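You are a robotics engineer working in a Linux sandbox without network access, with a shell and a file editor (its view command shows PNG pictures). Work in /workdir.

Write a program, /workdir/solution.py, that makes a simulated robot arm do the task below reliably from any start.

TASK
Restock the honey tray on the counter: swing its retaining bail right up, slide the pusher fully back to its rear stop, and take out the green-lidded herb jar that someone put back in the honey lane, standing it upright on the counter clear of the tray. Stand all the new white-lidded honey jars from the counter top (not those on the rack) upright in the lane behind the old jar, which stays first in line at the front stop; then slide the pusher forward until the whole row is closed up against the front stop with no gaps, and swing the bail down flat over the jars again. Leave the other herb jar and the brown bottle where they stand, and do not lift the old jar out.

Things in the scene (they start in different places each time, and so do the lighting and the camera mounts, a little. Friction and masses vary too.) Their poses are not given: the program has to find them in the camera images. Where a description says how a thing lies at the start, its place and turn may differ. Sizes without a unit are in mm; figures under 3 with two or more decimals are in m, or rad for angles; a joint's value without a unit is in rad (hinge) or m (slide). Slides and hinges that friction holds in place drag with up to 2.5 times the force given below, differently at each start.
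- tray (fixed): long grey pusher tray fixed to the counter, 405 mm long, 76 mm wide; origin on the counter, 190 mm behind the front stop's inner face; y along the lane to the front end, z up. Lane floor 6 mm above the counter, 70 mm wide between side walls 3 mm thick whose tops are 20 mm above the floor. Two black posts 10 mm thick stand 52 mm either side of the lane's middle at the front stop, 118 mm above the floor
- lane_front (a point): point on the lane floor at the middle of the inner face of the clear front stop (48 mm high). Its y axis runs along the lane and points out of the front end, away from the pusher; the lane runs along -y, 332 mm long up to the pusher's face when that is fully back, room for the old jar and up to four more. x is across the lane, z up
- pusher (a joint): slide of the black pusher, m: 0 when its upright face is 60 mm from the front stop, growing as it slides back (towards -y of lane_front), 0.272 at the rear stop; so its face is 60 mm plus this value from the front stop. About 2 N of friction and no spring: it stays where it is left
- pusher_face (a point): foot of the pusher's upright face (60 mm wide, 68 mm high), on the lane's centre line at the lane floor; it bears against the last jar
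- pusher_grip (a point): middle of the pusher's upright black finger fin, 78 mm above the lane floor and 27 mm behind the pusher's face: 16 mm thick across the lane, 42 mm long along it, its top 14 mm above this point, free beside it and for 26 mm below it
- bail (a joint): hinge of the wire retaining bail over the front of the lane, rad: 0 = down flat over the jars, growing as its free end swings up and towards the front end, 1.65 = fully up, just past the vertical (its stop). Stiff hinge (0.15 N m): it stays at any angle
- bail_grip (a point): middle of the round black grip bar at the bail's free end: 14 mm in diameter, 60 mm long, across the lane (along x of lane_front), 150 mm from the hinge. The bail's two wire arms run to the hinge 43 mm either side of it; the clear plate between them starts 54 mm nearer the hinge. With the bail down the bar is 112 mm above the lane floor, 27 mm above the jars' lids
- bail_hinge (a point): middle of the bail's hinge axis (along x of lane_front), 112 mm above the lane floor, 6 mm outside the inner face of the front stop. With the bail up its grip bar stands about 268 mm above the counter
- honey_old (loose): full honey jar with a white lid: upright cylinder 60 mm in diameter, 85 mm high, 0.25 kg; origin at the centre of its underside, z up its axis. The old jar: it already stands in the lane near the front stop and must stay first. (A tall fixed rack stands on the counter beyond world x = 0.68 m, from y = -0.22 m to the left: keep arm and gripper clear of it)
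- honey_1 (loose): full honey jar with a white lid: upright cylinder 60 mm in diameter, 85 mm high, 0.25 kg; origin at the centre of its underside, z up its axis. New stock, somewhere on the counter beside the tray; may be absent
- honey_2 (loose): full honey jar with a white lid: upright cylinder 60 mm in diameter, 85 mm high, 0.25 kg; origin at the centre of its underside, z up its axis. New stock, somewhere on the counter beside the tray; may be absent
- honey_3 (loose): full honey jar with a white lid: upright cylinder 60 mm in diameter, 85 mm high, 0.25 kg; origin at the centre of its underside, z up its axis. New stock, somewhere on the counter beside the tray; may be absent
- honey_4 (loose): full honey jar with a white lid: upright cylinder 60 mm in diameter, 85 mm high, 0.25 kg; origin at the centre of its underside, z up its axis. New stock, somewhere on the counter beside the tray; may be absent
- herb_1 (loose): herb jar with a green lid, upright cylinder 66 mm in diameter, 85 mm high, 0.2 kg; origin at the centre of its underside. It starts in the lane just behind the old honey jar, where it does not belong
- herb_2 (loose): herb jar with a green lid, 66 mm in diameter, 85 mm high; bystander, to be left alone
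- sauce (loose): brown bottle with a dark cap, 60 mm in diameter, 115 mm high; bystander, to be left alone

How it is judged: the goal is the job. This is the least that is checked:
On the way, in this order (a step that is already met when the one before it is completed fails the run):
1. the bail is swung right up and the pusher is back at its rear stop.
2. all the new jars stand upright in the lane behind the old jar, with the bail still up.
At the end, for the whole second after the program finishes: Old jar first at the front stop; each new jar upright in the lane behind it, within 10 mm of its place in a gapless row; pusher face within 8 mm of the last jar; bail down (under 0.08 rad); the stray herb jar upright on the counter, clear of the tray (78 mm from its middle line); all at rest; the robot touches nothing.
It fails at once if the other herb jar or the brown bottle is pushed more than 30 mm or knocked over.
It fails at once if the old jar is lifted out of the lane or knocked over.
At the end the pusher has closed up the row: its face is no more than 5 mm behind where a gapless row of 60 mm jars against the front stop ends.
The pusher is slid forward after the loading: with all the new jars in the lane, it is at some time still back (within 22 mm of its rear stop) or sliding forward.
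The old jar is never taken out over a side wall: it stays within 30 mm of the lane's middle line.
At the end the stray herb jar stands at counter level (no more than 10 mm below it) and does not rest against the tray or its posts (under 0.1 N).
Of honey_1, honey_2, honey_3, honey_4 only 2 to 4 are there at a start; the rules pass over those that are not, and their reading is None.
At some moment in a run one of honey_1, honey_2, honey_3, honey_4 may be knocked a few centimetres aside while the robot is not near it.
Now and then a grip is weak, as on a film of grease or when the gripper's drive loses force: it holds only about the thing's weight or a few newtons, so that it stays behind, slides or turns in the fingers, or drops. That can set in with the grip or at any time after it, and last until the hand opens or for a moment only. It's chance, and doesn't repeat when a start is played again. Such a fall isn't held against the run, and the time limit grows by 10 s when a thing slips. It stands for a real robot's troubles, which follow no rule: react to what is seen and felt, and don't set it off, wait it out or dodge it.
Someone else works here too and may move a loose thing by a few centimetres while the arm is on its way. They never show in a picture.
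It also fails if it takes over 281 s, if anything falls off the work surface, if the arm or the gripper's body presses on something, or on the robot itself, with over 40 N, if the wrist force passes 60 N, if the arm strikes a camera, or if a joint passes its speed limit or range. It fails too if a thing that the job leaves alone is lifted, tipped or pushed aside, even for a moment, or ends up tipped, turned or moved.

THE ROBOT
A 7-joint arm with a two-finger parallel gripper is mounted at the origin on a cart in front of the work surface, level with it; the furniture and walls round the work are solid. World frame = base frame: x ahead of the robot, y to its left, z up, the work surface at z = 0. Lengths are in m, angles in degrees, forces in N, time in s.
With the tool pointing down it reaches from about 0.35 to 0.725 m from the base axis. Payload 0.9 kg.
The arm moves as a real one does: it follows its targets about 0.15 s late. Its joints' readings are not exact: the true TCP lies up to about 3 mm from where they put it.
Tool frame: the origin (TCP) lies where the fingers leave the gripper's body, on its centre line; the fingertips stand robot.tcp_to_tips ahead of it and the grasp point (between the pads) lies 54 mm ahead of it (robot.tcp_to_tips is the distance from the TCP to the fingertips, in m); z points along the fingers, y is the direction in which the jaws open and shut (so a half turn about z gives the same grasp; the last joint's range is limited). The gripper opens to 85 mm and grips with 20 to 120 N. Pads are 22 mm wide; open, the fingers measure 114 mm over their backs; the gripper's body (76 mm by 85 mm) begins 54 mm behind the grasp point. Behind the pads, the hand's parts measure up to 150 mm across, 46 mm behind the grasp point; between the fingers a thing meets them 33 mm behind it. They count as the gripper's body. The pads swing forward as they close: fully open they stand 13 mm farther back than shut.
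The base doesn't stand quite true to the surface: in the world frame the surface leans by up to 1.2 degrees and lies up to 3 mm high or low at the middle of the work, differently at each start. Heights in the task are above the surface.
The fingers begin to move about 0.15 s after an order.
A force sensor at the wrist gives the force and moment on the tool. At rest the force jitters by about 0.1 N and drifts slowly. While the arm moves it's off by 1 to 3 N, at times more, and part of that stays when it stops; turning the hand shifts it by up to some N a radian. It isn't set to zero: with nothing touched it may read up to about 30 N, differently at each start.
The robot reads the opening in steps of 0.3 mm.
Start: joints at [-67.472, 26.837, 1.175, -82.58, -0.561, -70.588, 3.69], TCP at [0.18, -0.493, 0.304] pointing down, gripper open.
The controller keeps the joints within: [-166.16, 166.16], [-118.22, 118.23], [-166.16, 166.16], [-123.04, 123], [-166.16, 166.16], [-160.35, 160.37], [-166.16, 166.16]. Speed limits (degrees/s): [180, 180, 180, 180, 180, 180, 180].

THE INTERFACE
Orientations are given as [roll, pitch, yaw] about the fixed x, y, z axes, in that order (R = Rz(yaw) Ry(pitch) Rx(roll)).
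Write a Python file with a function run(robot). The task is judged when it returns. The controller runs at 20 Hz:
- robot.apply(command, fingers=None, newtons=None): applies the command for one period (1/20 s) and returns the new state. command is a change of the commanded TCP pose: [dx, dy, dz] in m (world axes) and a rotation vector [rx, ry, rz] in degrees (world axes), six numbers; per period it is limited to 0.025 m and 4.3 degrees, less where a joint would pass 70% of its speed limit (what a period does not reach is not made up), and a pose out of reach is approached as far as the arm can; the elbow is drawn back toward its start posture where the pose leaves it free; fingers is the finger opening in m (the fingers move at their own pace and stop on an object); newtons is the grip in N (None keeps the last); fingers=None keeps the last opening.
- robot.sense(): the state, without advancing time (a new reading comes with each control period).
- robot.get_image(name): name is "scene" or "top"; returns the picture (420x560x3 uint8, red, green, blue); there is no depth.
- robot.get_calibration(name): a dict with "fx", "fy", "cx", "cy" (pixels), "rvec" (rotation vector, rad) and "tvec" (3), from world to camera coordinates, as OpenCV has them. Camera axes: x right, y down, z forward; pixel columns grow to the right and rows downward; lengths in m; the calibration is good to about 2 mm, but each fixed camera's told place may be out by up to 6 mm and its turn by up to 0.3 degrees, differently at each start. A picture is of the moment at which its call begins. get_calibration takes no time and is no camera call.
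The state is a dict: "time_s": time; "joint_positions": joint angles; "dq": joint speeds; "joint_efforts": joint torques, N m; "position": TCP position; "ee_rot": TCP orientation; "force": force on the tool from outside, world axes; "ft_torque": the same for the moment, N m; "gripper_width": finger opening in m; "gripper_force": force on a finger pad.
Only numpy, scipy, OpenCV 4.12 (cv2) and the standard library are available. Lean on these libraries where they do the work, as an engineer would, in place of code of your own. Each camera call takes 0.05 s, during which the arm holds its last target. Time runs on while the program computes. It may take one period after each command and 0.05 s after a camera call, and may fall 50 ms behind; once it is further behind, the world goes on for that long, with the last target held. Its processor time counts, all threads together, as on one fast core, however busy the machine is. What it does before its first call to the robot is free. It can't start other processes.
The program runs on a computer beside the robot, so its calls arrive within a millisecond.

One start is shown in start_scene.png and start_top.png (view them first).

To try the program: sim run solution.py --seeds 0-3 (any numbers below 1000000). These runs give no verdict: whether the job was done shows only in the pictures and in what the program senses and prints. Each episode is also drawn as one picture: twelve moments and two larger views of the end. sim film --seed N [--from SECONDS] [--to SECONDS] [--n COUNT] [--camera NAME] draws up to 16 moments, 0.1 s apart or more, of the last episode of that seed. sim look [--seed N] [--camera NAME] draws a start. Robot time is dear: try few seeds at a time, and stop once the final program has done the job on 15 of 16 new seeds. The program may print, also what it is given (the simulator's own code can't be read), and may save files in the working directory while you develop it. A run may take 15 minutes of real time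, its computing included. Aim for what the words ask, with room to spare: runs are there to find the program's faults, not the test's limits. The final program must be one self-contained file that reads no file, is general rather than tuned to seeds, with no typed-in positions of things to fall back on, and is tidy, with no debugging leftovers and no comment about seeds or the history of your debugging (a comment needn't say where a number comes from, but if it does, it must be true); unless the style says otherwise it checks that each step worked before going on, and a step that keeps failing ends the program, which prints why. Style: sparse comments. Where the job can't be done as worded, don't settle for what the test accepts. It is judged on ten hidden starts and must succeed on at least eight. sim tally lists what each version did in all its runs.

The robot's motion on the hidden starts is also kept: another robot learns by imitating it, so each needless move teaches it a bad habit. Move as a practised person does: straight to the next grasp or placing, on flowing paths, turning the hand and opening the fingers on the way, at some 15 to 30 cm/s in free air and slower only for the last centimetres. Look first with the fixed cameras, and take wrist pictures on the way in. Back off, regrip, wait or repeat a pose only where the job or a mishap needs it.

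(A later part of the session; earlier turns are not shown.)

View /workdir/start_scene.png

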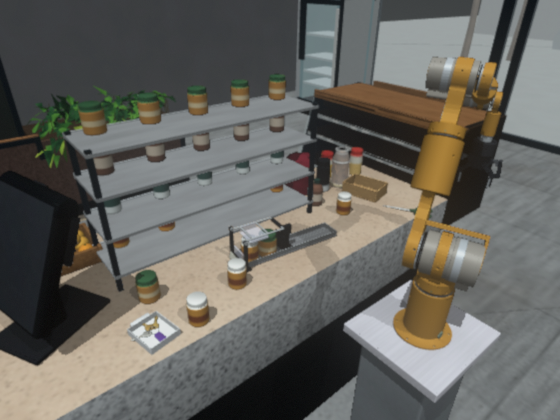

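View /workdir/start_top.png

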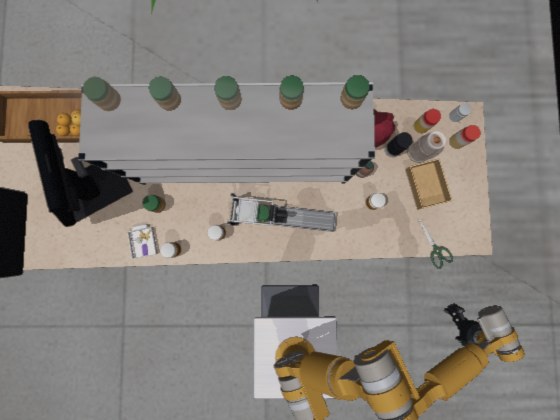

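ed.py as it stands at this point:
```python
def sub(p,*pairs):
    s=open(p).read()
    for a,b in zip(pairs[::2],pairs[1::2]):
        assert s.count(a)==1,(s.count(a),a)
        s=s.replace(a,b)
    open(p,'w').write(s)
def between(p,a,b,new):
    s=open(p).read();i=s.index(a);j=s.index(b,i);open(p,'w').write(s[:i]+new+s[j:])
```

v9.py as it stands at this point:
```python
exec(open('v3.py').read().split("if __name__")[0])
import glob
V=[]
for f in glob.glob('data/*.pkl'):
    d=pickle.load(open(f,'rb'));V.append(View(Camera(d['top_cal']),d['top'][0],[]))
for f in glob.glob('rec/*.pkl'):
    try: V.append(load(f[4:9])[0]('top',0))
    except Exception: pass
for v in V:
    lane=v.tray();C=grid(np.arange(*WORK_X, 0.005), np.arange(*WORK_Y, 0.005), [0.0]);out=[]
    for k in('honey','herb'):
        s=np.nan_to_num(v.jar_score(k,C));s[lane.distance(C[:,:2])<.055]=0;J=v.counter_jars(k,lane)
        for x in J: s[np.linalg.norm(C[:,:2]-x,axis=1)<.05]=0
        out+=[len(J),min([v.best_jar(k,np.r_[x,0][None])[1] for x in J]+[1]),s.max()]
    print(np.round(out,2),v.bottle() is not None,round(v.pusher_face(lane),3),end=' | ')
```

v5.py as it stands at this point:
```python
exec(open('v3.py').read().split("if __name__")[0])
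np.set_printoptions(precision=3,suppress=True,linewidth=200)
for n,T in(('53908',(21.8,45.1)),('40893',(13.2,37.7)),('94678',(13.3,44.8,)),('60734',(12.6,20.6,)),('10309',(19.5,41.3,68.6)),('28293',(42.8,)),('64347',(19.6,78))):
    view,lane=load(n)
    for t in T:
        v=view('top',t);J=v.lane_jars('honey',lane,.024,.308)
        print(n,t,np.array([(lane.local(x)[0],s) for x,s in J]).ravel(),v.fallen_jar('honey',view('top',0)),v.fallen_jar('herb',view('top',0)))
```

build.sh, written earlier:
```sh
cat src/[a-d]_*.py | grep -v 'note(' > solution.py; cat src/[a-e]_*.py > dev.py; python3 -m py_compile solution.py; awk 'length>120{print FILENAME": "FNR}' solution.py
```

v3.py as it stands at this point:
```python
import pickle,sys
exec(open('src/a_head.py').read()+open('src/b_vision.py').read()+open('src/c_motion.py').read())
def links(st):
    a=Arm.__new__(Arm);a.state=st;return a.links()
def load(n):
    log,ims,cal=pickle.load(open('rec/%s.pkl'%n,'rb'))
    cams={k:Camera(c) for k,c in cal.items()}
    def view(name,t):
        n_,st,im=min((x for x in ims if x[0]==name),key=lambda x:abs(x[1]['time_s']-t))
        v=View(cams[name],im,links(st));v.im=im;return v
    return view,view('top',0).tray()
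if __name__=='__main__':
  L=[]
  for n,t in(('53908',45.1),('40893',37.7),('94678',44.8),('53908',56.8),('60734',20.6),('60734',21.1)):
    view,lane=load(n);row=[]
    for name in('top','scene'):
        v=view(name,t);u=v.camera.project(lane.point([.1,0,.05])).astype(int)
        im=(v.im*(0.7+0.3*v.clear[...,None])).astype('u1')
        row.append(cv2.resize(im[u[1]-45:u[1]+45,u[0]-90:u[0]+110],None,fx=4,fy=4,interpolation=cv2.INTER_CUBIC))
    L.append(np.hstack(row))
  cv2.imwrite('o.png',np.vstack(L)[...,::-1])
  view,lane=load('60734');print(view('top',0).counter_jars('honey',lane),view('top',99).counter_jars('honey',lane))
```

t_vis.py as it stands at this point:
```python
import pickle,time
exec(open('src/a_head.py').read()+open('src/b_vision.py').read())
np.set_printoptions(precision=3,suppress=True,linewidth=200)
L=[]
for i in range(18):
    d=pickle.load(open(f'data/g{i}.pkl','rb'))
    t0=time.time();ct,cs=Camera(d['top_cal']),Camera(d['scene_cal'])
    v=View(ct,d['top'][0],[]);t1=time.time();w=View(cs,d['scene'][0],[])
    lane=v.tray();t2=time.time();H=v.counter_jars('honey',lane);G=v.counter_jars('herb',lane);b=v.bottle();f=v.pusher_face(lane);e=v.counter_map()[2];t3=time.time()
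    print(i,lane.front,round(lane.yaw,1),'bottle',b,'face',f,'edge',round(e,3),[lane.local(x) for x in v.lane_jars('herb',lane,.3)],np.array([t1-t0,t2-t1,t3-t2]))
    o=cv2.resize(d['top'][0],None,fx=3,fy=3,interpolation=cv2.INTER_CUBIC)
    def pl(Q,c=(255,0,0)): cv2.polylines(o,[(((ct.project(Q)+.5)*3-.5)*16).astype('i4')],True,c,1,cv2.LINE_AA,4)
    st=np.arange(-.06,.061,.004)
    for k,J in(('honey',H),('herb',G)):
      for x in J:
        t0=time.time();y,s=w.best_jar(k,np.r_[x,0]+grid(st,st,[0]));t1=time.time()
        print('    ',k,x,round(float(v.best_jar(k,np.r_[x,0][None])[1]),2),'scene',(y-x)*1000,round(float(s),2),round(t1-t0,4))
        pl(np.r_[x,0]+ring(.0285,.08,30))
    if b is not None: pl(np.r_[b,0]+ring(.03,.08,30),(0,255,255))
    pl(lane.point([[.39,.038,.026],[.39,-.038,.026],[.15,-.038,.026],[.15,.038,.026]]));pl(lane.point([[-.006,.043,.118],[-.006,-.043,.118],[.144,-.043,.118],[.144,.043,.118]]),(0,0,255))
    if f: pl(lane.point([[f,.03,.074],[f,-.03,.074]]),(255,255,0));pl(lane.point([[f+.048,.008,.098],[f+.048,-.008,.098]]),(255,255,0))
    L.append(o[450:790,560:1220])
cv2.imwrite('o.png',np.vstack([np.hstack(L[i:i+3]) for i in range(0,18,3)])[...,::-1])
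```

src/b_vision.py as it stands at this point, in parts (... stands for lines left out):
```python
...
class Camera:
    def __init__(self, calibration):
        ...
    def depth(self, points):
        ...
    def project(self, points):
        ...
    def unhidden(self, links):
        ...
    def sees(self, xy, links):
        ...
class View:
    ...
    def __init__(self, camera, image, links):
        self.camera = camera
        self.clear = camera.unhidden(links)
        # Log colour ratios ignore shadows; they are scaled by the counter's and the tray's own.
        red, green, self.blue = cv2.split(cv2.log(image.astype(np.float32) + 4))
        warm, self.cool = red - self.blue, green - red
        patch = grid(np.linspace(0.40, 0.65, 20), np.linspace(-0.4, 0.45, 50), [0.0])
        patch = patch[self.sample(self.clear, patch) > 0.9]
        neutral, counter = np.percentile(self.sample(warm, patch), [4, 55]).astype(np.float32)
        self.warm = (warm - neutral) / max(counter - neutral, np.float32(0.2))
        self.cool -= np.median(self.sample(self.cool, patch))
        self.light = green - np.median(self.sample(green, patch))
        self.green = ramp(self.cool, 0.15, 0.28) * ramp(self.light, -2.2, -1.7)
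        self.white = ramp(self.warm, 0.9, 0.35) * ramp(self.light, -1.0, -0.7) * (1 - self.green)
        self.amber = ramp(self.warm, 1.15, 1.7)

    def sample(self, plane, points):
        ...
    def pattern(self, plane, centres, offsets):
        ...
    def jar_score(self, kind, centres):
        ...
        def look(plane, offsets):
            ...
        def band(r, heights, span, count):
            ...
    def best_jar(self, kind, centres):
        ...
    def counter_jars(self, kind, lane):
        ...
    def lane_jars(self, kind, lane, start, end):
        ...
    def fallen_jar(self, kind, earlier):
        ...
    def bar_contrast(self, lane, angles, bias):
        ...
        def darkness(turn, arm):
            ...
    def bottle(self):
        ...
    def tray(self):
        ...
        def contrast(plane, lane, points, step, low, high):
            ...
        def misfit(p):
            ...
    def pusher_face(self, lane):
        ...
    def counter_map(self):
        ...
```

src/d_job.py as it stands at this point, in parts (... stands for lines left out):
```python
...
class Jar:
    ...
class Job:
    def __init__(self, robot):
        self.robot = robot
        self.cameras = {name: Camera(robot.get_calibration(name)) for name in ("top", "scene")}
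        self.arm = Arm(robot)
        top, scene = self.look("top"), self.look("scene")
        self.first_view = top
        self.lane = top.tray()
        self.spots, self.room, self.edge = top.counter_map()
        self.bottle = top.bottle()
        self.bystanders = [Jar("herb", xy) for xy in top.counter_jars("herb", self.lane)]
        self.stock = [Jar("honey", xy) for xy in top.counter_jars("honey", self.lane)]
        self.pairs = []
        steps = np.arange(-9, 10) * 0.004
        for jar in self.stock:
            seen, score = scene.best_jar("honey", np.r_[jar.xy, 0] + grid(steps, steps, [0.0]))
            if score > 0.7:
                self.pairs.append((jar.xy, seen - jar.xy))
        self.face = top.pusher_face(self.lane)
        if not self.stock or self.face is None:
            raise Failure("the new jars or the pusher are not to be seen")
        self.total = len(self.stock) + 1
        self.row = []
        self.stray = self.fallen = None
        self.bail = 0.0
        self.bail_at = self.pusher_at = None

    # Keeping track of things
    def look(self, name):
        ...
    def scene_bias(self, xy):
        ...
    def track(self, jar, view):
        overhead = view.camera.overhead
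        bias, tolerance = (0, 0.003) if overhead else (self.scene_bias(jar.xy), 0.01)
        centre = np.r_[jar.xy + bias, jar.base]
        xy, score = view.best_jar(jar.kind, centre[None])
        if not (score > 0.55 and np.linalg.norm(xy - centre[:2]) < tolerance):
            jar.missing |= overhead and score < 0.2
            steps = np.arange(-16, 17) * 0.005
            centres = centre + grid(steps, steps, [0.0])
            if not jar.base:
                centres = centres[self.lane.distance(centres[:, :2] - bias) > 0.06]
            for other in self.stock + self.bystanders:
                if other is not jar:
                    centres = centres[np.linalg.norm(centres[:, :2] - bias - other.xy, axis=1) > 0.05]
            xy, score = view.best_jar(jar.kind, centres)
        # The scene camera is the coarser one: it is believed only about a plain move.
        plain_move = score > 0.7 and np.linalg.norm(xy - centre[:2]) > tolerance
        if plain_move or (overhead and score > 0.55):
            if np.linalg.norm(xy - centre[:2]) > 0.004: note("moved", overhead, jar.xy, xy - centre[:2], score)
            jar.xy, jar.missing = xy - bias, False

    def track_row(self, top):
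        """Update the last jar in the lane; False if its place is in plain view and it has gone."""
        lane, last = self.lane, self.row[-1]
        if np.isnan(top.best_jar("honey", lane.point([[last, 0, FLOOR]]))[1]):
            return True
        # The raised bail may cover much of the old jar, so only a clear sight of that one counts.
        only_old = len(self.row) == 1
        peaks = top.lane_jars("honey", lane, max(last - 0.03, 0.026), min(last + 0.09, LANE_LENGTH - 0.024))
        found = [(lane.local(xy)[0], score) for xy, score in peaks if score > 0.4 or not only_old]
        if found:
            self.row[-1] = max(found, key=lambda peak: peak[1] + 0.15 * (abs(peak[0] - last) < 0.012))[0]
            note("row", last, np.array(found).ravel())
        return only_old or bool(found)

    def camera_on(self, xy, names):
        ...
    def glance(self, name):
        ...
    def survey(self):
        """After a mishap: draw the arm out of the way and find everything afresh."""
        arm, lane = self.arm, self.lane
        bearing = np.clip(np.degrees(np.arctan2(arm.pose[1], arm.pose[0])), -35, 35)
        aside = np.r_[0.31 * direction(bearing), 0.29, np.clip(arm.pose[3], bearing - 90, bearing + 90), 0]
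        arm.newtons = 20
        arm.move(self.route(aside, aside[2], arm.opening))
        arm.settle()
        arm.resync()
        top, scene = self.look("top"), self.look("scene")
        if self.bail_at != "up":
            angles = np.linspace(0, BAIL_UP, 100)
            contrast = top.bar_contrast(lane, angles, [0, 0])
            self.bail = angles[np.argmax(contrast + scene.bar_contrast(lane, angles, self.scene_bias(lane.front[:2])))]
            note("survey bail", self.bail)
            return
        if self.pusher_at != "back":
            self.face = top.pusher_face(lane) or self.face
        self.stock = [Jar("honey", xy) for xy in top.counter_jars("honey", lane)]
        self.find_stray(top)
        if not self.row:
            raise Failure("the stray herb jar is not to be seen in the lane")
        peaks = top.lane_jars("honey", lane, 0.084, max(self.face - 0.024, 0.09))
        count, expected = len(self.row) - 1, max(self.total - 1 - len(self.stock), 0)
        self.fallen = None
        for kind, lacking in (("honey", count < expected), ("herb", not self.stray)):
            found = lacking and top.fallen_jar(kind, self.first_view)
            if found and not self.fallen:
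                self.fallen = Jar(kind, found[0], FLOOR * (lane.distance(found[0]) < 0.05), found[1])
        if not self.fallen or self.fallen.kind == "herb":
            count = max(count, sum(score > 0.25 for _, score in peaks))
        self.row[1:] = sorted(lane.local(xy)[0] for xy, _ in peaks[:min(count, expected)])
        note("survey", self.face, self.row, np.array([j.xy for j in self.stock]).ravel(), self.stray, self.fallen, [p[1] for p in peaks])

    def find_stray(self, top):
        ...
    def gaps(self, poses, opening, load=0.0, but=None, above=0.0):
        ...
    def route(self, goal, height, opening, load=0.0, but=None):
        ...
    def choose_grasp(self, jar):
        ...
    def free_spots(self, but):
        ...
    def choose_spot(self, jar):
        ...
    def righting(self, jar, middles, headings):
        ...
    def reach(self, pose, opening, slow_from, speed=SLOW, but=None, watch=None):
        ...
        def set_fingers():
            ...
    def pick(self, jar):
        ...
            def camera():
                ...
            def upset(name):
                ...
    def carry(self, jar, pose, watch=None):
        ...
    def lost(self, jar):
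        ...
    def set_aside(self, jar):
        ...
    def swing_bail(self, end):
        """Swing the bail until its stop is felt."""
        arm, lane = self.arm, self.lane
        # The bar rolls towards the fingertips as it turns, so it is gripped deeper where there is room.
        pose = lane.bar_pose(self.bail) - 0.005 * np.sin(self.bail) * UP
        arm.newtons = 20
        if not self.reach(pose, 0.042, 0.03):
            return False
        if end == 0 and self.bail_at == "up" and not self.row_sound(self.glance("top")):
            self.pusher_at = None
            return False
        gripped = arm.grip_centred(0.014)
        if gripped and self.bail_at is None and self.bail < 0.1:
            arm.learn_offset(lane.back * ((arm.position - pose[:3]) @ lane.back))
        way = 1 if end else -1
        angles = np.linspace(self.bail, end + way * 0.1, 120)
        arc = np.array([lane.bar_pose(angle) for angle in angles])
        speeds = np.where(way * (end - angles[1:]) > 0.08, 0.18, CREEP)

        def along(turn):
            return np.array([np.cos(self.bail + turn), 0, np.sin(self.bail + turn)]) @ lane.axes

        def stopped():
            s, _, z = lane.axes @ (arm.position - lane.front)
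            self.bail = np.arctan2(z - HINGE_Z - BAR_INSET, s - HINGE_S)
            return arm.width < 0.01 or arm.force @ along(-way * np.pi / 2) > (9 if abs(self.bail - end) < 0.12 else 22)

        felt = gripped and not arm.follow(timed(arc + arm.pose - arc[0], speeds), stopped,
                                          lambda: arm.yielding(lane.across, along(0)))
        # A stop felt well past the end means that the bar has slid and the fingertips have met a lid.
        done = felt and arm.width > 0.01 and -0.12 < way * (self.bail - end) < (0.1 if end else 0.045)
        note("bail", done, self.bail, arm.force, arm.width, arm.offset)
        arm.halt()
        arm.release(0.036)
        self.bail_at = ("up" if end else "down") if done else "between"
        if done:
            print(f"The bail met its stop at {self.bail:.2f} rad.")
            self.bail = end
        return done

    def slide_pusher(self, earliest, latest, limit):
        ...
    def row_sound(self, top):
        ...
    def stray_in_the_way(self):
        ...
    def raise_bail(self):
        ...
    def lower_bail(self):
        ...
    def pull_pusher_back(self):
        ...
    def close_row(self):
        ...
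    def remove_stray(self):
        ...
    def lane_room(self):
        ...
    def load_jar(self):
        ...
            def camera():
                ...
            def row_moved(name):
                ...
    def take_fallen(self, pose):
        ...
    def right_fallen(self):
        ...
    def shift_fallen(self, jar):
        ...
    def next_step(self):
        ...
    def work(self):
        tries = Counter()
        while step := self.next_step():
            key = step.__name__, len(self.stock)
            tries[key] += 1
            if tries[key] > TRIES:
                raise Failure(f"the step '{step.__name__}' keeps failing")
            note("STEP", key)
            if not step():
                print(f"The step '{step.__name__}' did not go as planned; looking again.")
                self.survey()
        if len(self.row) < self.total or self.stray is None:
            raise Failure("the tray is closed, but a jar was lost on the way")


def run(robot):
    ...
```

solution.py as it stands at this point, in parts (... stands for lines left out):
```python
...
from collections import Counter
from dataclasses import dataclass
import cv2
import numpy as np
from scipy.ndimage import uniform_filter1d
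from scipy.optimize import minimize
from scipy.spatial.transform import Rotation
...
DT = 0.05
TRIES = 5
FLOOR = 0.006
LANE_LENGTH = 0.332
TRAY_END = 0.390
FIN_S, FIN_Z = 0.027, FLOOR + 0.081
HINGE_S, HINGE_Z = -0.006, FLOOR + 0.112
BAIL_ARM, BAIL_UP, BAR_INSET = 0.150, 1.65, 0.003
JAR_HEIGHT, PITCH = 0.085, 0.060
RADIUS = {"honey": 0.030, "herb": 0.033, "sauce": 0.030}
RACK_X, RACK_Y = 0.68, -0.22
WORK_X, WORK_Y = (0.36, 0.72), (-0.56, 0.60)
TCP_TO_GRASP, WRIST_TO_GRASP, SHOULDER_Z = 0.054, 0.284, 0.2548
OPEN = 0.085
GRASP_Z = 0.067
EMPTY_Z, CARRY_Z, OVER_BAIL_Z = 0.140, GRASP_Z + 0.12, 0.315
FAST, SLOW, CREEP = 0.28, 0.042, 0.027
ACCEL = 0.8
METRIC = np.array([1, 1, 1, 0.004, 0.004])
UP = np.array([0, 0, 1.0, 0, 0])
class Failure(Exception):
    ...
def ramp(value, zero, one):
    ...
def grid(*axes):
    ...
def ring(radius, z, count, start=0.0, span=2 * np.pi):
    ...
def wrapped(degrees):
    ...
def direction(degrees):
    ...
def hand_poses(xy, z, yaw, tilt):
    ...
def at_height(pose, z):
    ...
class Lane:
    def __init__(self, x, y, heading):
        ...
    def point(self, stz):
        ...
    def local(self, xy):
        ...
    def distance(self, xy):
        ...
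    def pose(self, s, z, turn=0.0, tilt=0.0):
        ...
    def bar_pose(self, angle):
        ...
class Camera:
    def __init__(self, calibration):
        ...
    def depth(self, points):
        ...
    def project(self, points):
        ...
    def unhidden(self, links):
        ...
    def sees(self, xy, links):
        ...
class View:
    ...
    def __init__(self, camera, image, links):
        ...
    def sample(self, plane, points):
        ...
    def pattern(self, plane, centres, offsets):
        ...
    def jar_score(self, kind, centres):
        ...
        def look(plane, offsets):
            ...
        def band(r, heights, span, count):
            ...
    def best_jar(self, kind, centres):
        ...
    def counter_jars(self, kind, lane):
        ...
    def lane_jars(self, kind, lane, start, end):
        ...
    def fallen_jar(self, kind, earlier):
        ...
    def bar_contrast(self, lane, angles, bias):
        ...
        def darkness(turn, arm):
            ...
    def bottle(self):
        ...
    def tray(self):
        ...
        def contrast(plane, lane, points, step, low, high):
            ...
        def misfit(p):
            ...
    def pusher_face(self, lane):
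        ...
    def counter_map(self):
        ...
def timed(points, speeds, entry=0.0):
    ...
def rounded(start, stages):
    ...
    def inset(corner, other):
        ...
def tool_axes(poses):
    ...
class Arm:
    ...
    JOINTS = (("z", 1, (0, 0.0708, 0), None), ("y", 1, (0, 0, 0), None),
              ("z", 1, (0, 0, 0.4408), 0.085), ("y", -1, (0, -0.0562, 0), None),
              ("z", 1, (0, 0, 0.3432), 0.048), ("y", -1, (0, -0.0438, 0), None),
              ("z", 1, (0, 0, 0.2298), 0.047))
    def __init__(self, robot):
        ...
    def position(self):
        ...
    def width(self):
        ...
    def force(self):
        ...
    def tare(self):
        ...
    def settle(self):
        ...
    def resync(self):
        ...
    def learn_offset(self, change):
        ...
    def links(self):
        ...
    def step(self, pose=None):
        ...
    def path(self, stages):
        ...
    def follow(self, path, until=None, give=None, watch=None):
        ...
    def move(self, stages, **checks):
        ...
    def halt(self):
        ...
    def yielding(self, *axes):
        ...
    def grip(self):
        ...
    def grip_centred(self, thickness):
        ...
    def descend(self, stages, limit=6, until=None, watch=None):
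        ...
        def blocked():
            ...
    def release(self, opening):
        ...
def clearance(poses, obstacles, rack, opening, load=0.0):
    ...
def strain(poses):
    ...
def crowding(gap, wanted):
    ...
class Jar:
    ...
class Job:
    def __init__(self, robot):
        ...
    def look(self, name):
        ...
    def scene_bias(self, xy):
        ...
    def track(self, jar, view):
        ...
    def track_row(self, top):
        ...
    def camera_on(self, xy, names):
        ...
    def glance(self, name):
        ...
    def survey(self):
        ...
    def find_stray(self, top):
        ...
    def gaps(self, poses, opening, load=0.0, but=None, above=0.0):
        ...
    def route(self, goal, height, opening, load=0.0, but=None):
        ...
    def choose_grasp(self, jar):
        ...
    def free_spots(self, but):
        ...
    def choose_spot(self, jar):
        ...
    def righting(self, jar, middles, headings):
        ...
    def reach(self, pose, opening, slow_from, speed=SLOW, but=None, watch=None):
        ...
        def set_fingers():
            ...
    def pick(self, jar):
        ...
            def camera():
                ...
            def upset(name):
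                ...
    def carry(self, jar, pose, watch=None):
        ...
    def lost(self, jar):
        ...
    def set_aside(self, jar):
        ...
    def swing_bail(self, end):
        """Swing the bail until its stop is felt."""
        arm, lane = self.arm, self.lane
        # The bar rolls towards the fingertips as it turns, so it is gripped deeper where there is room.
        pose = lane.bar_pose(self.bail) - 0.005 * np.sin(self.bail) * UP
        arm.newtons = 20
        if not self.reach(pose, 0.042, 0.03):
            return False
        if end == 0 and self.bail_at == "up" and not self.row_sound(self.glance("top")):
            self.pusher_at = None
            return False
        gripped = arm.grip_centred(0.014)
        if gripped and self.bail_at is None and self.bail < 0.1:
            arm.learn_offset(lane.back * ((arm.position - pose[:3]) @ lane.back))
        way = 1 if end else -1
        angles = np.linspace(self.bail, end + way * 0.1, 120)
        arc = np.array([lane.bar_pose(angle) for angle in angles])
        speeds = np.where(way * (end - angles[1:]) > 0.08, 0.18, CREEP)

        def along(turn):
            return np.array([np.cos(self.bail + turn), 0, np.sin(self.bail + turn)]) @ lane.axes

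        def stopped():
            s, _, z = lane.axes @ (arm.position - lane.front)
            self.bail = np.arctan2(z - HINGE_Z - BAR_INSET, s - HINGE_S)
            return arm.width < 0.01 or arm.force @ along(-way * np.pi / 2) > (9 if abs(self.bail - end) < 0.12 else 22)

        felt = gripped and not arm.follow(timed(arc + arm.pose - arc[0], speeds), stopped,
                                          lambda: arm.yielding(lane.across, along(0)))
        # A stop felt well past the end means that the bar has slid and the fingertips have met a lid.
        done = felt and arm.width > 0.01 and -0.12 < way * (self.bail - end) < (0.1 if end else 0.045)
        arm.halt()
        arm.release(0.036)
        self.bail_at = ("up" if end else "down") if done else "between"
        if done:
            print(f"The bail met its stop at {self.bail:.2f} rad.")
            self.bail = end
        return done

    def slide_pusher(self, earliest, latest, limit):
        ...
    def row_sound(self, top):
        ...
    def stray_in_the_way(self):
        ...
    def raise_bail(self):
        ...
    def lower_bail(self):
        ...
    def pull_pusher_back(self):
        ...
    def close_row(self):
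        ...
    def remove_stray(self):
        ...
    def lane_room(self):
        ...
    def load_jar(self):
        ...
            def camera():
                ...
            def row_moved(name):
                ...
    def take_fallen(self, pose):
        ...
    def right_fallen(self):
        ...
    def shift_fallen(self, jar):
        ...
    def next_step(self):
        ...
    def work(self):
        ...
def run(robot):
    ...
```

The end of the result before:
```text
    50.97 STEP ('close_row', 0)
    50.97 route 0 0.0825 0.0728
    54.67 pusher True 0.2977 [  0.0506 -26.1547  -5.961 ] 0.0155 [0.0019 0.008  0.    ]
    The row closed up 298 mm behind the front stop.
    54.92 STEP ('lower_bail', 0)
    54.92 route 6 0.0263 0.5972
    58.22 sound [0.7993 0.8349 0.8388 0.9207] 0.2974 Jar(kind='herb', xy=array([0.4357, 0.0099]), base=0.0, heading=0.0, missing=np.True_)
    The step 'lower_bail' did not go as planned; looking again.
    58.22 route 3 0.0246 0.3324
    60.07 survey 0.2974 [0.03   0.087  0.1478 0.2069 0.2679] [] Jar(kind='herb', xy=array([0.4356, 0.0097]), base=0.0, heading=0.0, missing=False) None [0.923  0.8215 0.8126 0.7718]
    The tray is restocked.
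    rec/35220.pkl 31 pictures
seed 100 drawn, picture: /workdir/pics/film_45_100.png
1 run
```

```bash
cd /workdir; cat > v10.py <<'E'
exec(open('v3.py').read().split("if __name__")[0])
L=[]
for n,t in(('35220',58.2),('35220',30),('35220',37),('35220',45.5),('96363',37.3),('96363',22)):
    view,lane=load(n);v=view('top',t);im=v.im.copy()
    im=cv2.resize(im[130:400,130:430],None,fx=2,fy=2,interpolation=cv2.INTER_CUBIC);m=cv2.resize(v.clear[130:400,130:430],None,fx=2,fy=2)
    cv2.drawContours(im,cv2.findContours((m<.5).astype('u1'),cv2.RETR_LIST,cv2.CHAIN_APPROX_NONE)[0],-1,(255,0,0));L.append(im)
cv2.imwrite('o.png',np.vstack([np.hstack(L[:3]),np.hstack(L[3:])])[...,::-1])
log,ims,cal=pickle.load(open('rec/35220.pkl','rb'));view,lane=load('35220')
for n,st,im in ims:
    if n=='top': print(round(st['time_s'],1),view('top',st['time_s']).best_jar('herb',np.array([[.4357,.01,0]])))
E
python3 v10.py
```

View /workdir/o.png

```text
0.1 (array([0.4357, 0.01  ]), np.float32(0.0))
6.9 (array([0.4357, 0.01  ]), nan)
12.9 (array([0.4357, 0.01  ]), np.float32(0.0))
13.4 (array([0.4357, 0.01  ]), np.float32(0.0))
13.8 (array([0.4357, 0.01  ]), np.float32(0.0))
15.7 (array([0.4357, 0.01  ]), nan)
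19.9 (array([0.4357, 0.01  ]), nan)
22.1 (array([0.43580223, 0.00981359]), np.float32(0.7583345))
23.8 (array([0.43575121, 0.00978861]), np.float32(0.7732531))
24.2 (array([0.4357, 0.01  ]), nan)
28.0 (array([0.4359054 , 0.00972468]), np.float32(0.76444536))
28.4 (array([0.43598115, 0.00995246]), np.float32(0.7285626))
30.1 (array([0.43565462, 0.00968297]), np.float32(0.7599743))
31.5 (array([0.43577673, 0.00975808]), np.float32(0.76120025))
31.9 (array([0.43597573, 0.00969135]), np.float32(0.74478453))
35.0 (array([0.4357, 0.01  ]), nan)
37.4 (array([0.4357, 0.01  ]), nan)
38.5 (array([0.43574944, 0.00964766]), np.float32(0.7669329))
43.4 (array([0.43573605, 0.00972356]), np.float32(0.7638312))
43.8 (array([0.43577589, 0.00976994]), np.float32(0.75415075))
45.6 (array([0.43578943, 0.00980718]), np.float32(0.74037975))
48.3 (array([0.4357, 0.01  ]), nan)
58.2 (array([0.43425133, 0.00834212]), np.float32(0.10230685))
60.1 (array([0.43568194, 0.0097327 ]), np.float32(0.74556917))
60.2 (array([0.4357058 , 0.00977176]), np.float32(0.7425811))
```

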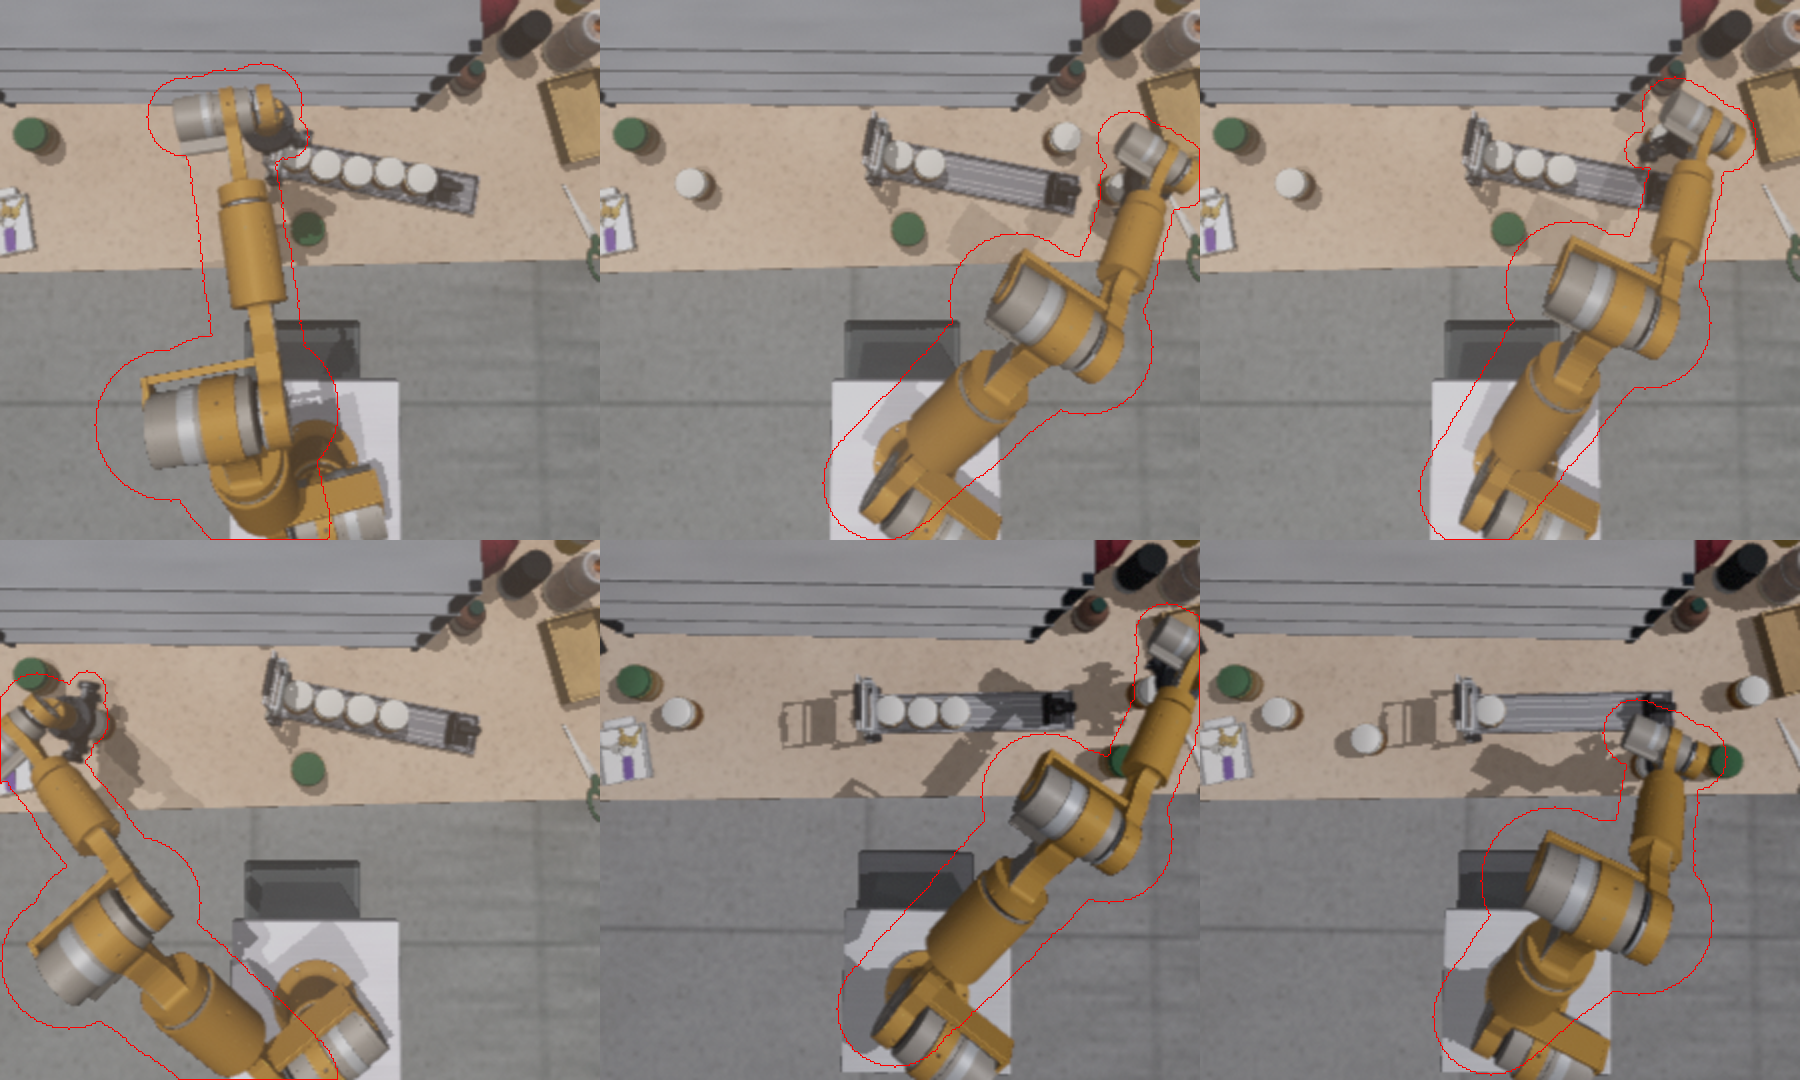

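```bash
cd /workdir; python3 - <<'E'
from ed import *
sub('src/b_vision.py','''        # Log colour ratios ignore shadows; they are scaled by the counter's and the tray's own.
        red, green, self.blue = cv2.split(cv2.log(image.astype(np.float32) + 4))''','''        # Once haze is taken off, log colour ratios ignore shadows; they are scaled by the counter's own.
        haze = 0.8 * np.percentile(image[::4, ::4], 1, axis=(0, 1)).astype(np.float32)
        red, green, self.blue = cv2.split(cv2.log(np.maximum(image - haze, 0) + 4))''')
p='src/d_job.py'
sub(p,'''        self.bail_at = self.pusher_at = None
''','''        self.bail_at = self.pusher_at = None
        self.surveyed = False
''',
'jar.missing |= overhead and score < 0.2','jar.missing |= overhead and score < 0.2 and not self.surveyed',
'return only_old or bool(found)','return only_old or bool(found) or self.surveyed',
'''        top, scene = self.look("top"), self.look("scene")
        if self.bail_at''','''        # Until the next step is over, this clear look outweighs doubts from pictures with the arm in them.
        top, scene, self.surveyed = self.look("top"), self.look("scene"), True
        if self.bail_at''',
'''peaks[:min(count, expected)])
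''','''peaks[:min(count, expected)])
        if self.pusher_at == "closed" and self.face > PITCH * len(self.row) + 0.008:
            self.pusher_at = "between"
''',
'''        if end == 0 and self.bail_at == "up" and not self.row_sound(self.glance("top")):
            self.pusher_at = None
''','''        if end == 0 and not self.surveyed and not self.row_sound(self.glance("top")):
''',
'''            if not step():
''','''            if step():
                self.surveyed = step == self.right_fallen
            else:
''')
E
sh build.sh; python3 v10.py | tail -4; python3 v9.py; echo; python3 v5.py | sed 's/np.float..//g;s/, dtype=float32//g'; python3 t_vis.py | grep -v herb | awk '/honey/{printf "%s ", $(NF-1)} !/honey/{print "";print}' | cut -c1-130
```

```text
48.3 (array([0.4357, 0.01  ]), nan)
58.2 (array([0.43500059, 0.00896897]), np.float32(0.8041419))
60.1 (array([0.43507706, 0.00986736]), np.float32(0.90846443))
60.2 (array([0.43519107, 0.00985821]), np.float32(0.91012937))
[2.   0.92 0.22 1.   0.96 0.14] True 0.175 | [4.   0.87 0.22 1.   0.97 0.16] True 0.208 | [4.   0.94 0.26 1.   0.94 0.14] True 0.2 | [4.   0.93 0.23 1.   0.97 0.15] True 0.172 | [4.   0.95 0.28 1.   0.98 0.14] True 0.187 | [3.   0.94 0.28 1.   0.97 0.16] True 0.174 | [4.   0.91 0.23 1.   0.93 0.17] True 0.177 | [4.   0.97 0.3  1.   0.96 0.19] True 0.19 | [4.   0.98 0.3  1.   0.97 0.15] True 0.2 | [4.   0.94 0.25 1.   0.95 0.14] True 0.165 | [3.   0.98 0.38 1.   0.97 0.2 ] True 0.147 | [4.   0.83 0.31 1.   0.98 0.14] True 0.154 | [4.   0.96 0.29 1.   0.97 0.17] True 0.188 | [4.   0.92 0.3  1.   0.92 0.13] True 0.198 | [3.   0.91 0.24 1.   0.91 0.08] True 0.169 | [3.   0.84 0.22 1.   0.94 0.14] True 0.193 | [3.   0.92 0.23 1.   0.98 0.16] True 0.178 | [4.   0.95 0.3  1.   0.97 0.13] True 0.188 | [2.   0.97 0.3  1.   0.99 0.15] True 0.155 | [2.   0.86 0.24 1.   0.96 0.15] True 0.198 | [2.   0.93 0.28 1.   0.98 0.11] True 0.168 | [2.   0.97 0.33 1.   0.95 0.12] True 0.151 | [4.   0.96 0.33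 1.   0.98 0.17] True 0.19 | [4.   0.94 0.25 1.   0.95 0.14] True 0.165 | [4.   0.98 0.3  1.   0.97 0.15] True 0.2 | [4.   0.95 0.37 1.   0.9  0.17] True 0.169 | [4.   0.95 0.28 1.   0.98 0.14] True 0.187 | [4.   0.94 0.26 1.   0.93 0.14] True 0.2 | [3.   0.89 0.39 1.   0.97 0.05] True 0.181 | [2.   0.9  0.25 1.   0.96 0.06] True 0.162 | [4.   0.94 0.21 1.   0.96 0.15] True 0.15 | [4.   0.97 0.3  1.   0.95 0.15] True 0.197 | [3.   0.91 0.23 1.   0.98 0.16] True 0.178 | [4.   0.96 0.29 1.   0.96 0.17] True 0.188 | [4.   0.95 0.3  1.   0.97 0.13] True 0.188 | 
53908 21.8 [0.036 0.611] None None
53908 45.1 [0.035 0.588 0.222 0.544 0.096 0.503 0.159 0.488] None None
40893 13.2 [0.037 0.768 0.16  0.165] None None
40893 37.7 [0.098 0.793 0.037 0.768 0.159 0.632] None None
94678 13.3 [0.035 0.543] None None
94678 44.8 [0.222 0.897 0.095 0.893 0.16  0.852 0.027 0.54 ] None None
60734 12.6 [0.032 0.821] None None
60734 20.6 [0.033 0.819] None (array([0.432, 0.118]), 108)
10309 19.5 [0.029 0.872 0.303 0.187 0.09  0.156] None None
10309 41.3 [0.029 0.869 0.094 0.441 0.156 0.389 0.304 0.244] (array([0.536, 0.03 ]), 72) None
10309 68.6 [0.029 0.872 0.094 0.445 0.156 0.383 0.301 0.153] (array([0.65 , 0.052]), 0) None
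28293 42.8 [0.155 0.768 0.093 0.743 0.033 0.703 0.272 0.144] (array([ 0.458, -0.054]), 4) None
64347 19.6 [0.04  0.753 0.233 0.166] None (array([ 0.628, -0.002]), 4)
64347 78 [0.094 0.954 0.163 0.83  0.034 0.623 0.233 0.166] None (array([0.47 , 0.382]), 124)
Traceback (most recent call last):
  File "/workdir/t_vis.py", line 10, in <module>
    print(i,lane.front,round(lane.yaw,1),'bottle',b,'face',f,'edge',round(e,3),[lane.local(x) for x in v.lane_jars('herb',lane,.3)],np.array([t1-t0,t2-t1,t3-t2]))
                                                                                                       ~~~~~~~~~~~^^^^^^^^^^^^^^^^
TypeError: View.lane_jars() missing 1 required positional argument: 'end'
```

```bash
cd /workdir; sed -i "s/\[lane.local(x) for x in v.lane_jars('herb',lane,.3)\],np.array(\[t1-t0,t2-t1,t3-t2\])/''/" t_vis.py; python3 t_vis.py | grep -v herb | awk '/honey/{printf "%s ", $(NF-1)} !/honey/{print "";printf "%s ",$0}' | cut -c1-130; time sim run solution.py --seeds 100,104-106
```

```text

0 [0.431 0.223 0.   ] 99.9 bottle [ 0.732 -0.304] face 0.18843126939335134 edge 0.365  0.95 0.89 0.88 0.89 
1 [0.58 0.21 0.  ] 78.4 bottle [ 0.728 -0.32 ] face 0.1871510539139146 edge 0.37  0.97 0.94 0.96 0.89 
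2 [0.552 0.195 0.   ] 80.5 bottle [ 0.696 -0.3  ] face 0.19968358480938012 edge 0.375  0.9 0.99 0.9 0.9 
3 [0.431 0.139 0.   ] 92.4 bottle [ 0.74  -0.328] face 0.20005373072717403 edge 0.37  0.95 0.93 0.89 0.94 
4 [0.514 0.231 0.   ] 84.7 bottle [ 0.7   -0.348] face 0.17791748922053688 edge 0.37  0.91 0.75 0.95 
5 [0.527 0.109 0.   ] 79.7 bottle [ 0.676 -0.304] face 0.19262117091745945 edge 0.365  0.93 0.82 0.97 
6 [0.544 0.244 0.   ] 86.9 bottle [ 0.708 -0.312] face 0.16879664611374753 edge 0.37  0.99 0.87 0.93 
7 [0.558 0.193 0.   ] 84.0 bottle [ 0.744 -0.324] face 0.16518620274937154 edge 0.37  0.91 0.95 0.87 0.51 
8 [0.527 0.151 0.   ] 95.9 bottle [ 0.696 -0.368] face 0.17411322897853948 edge 0.375  0.99 0.94 0.76 
9 [0.459 0.168 0.   ] 96.3 bottle [ 0.7   -0.304] face 0.20790210808533147 edge 0.37  0.87 0.95 0.94 0.87 
10 [0.547 0.185 0.   ] 81.4 bottle [ 0.716 -0.316] face 0.19830915282844477 edge 0.37  0.94 0.94 0.98 0.99 
11 [0.575 0.099 0.   ] 79.3 bottle [ 0.716 -0.296] face 0.14706423100177443 edge 0.36  0.92 0.95 0.86 
12 [0.567 0.175 0.   ] 82.8 bottle [ 0.728 -0.296] face 0.17469699366625072 edge 0.37  0.95 0.86 
13 [0.588 0.149 0.   ] 84.2 bottle [ 0.736 -0.34 ] face 0.18773867236958758 edge 0.375  0.91 0.96 0.98 0.91 
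14 [0.451 0.096 0.   ] 98.6 bottle [ 0.716 -0.352] face 0.15405614244404847 edge 0.365  0.92 0.94 0.94 0.92 
15 [0.559 0.249 0.   ] 79.5 bottle [ 0.72 -0.3 ] face 0.17698432188261595 edge 0.37  0.89 0.97 0.9 0.98 
16 [0.543 0.14  0.   ] 86.8 bottle [ 0.72 -0.28] face 0.1899090217169848 edge 0.365  0.98 0.94 0.98 0.91 
17 [0.475 0.174 0.   ] 86.5 bottle [ 0.716 -0.328] face 0.17199295500200024 edge 0.365  0.97 0.87 0.95 0.61 
seed 100: ran (63.03 s, 0.33 s of it while the program computed)
  peaks (forces smoothed over 0.04 s; joint_speed as a share of its limit): {'wrist_N': 39.49, 'joint_speed': 0.36}; upsets: ['honey_4 knocked at 8.1 s']
  printed:
    The bail met its stop at 1.65 rad.
    The row closed up 298 mm behind the front stop.
    The bail met its stop at 0.02 rad.
    The tray is restocked.
seed 104: ran (64.42 s, 0.82 s of it while the program computed)
  peaks (forces smoothed over 0.04 s; joint_speed as a share of its limit): {'wrist_N': 28.98, 'joint_speed': 0.38}; upsets: ['honey_1 knocked at 36.5 s']
  printed:
    The bail met its stop at 1.64 rad.
    The row closed up 298 mm behind the front stop.
    The bail met its stop at -0.02 rad.
    The tray is restocked.
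seed 105: ran (58.89 s, 0.89 s of it while the program computed)
  peaks (forces smoothed over 0.04 s; joint_speed as a share of its limit): {'wrist_N': 30.56, 'joint_speed': 0.38}; upsets: ['honey_1 was moved 29 mm at 28.1 s', 'honey_2 knocked at 29.1 s']
  printed:
    The bail met its stop at 1.65 rad.
    The honey jar slipped out of the fingers.
    The row closed up 239 mm behind the front stop.
    The bail met its stop at -0.04 rad.
    The tray is restocked.
seed 106: ran (50.4 s, 0.7 s of it while the program computed)
  peaks (forces smoothed over 0.04 s; joint_speed as a share of its limit): {'wrist_N': 35.84, 'joint_speed': 0.37}; upsets: ['honey_2 knocked at 45.1 s']
  printed:
    The bail met its stop at 1.64 rad.
    The row closed up 180 mm behind the front stop.
    The bail met its stop at 0.01 rad.
    The tray is restocked.
seed 100 drawn, picture: /workdir/pics/film_49_100.png
seed 104 drawn, picture: /workdir/pics/film_49_104.png
seed 105 drawn, picture: /workdir/pics/film_49_105.png
seed 106 drawn, picture: /workdir/pics/film_49_106.png
4 run

real	3m27.385s
user	0m0.036s
sys	0m0.012s
```

```bash
cd /workdir; sed -i 's/(0.1 if end else 0.045)/(0.1 if end else 0.055)/' src/d_job.py; sh build.sh; time sim run solution.py --seeds 110-117
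```

```text
seed 110: ran (65.33 s, 0.48 s of it while the program computed)
  peaks (forces smoothed over 0.04 s; joint_speed as a share of its limit): {'wrist_N': 31.29, 'joint_speed': 0.37}; upsets: ['honey_3 knocked at 48.8 s']
  printed:
    The bail met its stop at 1.64 rad.
    The honey jar slipped out of the fingers.
    The row closed up 299 mm behind the front stop.
    The bail met its stop at 0.03 rad.
    The tray is restocked.
seed 111: ran (54.77 s, 0.52 s of it while the program computed)
  peaks (forces smoothed over 0.04 s; joint_speed as a share of its limit): {'wrist_N': 31.89, 'joint_speed': 0.37}; upsets: ['honey_1 knocked at 12.8 s']
  printed:
    The bail met its stop at 1.65 rad.
    The row closed up 240 mm behind the front stop.
    The bail met its stop at 0.03 rad.
    The tray is restocked.
seed 112: ran (63.39 s, 0.49 s of it while the program computed)
  peaks (forces smoothed over 0.04 s; joint_speed as a share of its limit): {'wrist_N': 29.07, 'joint_speed': 0.58}; upsets: ['honey_1 knocked at 53.8 s']
  printed:
    The bail met its stop at 1.65 rad.
    The row closed up 233 mm behind the front stop.
    The step 'lower_bail' did not go as planned; looking again.
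    The bail met its stop at -0.00 rad.
    The tray is restocked.
seed 113: ran (58.03 s, 0.47 s of it while the program computed)
  peaks (forces smoothed over 0.04 s; joint_speed as a share of its limit): {'wrist_N': 34.25, 'joint_speed': 0.39}
  printed:
    The bail met its stop at 1.64 rad.
    The honey jar slipped out of the fingers.
    The row closed up 240 mm behind the front stop.
    The bail met its stop at 0.02 rad.
    The tray is restocked.
seed 114: ran (57.06 s, 0.71 s of it while the program computed)
  peaks (forces smoothed over 0.04 s; joint_speed as a share of its limit): {'wrist_N': 33.27, 'joint_speed': 0.38}; upsets: ['honey_1 knocked at 8.9 s']
  printed:
    The bail met its stop at 1.66 rad.
    The row closed up 240 mm behind the front stop.
    The bail met its stop at 0.03 rad.
    The tray is restocked.
seed 115: ran (54.43 s, 0.78 s of it while the program computed)
  peaks (forces smoothed over 0.04 s; joint_speed as a share of its limit): {'wrist_N': 31.31, 'joint_speed': 0.37}; upsets: ['honey_1 knocked at 34.2 s']
  printed:
    The bail met its stop at 1.65 rad.
    The row closed up 239 mm behind the front stop.
    The bail met its stop at 0.02 rad.
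    The tray is restocked.
seed 116: ran (62.23 s, 0.28 s of it while the program computed)
  peaks (forces smoothed over 0.04 s; joint_speed as a share of its limit): {'wrist_N': 30.65, 'joint_speed': 0.38}; upsets: ['honey_3 knocked at 54.9 s']
  printed:
    The bail met its stop at 1.64 rad.
    The row closed up 299 mm behind the front stop.
    The bail met its stop at -0.02 rad.
    The tray is restocked.
seed 117: ran (62.65 s, 0.7 s of it while the program computed)
  peaks (forces smoothed over 0.04 s; joint_speed as a share of its limit): {'wrist_N': 31.54, 'joint_speed': 0.36}; upsets: ['honey_1 was moved 29 mm at 12.1 s', 'honey_1 knocked at 55.2 s']
  printed:
    The bail met its stop at 1.63 rad.
    The row closed up 300 mm behind the front stop.
    The bail met its stop at 0.00 rad.
    The tray is restocked.
seed 110 drawn, picture: /workdir/pics/film_57_110.png
seed 111 drawn, picture: /workdir/pics/film_57_111.png
seed 112 drawn, picture: /workdir/pics/film_57_112.png
seed 113 drawn, picture: /workdir/pics/film_57_113.png
seed 114 drawn, picture: /workdir/pics/film_57_114.png
seed 115 drawn, picture: /workdir/pics/film_57_115.png
seed 116 drawn, picture: /workdir/pics/film_57_116.png
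seed 117 drawn, picture: /workdir/pics/film_57_117.png
8 run

real	5m45.615s
user	0m0.050s
sys	0m0.010s
```

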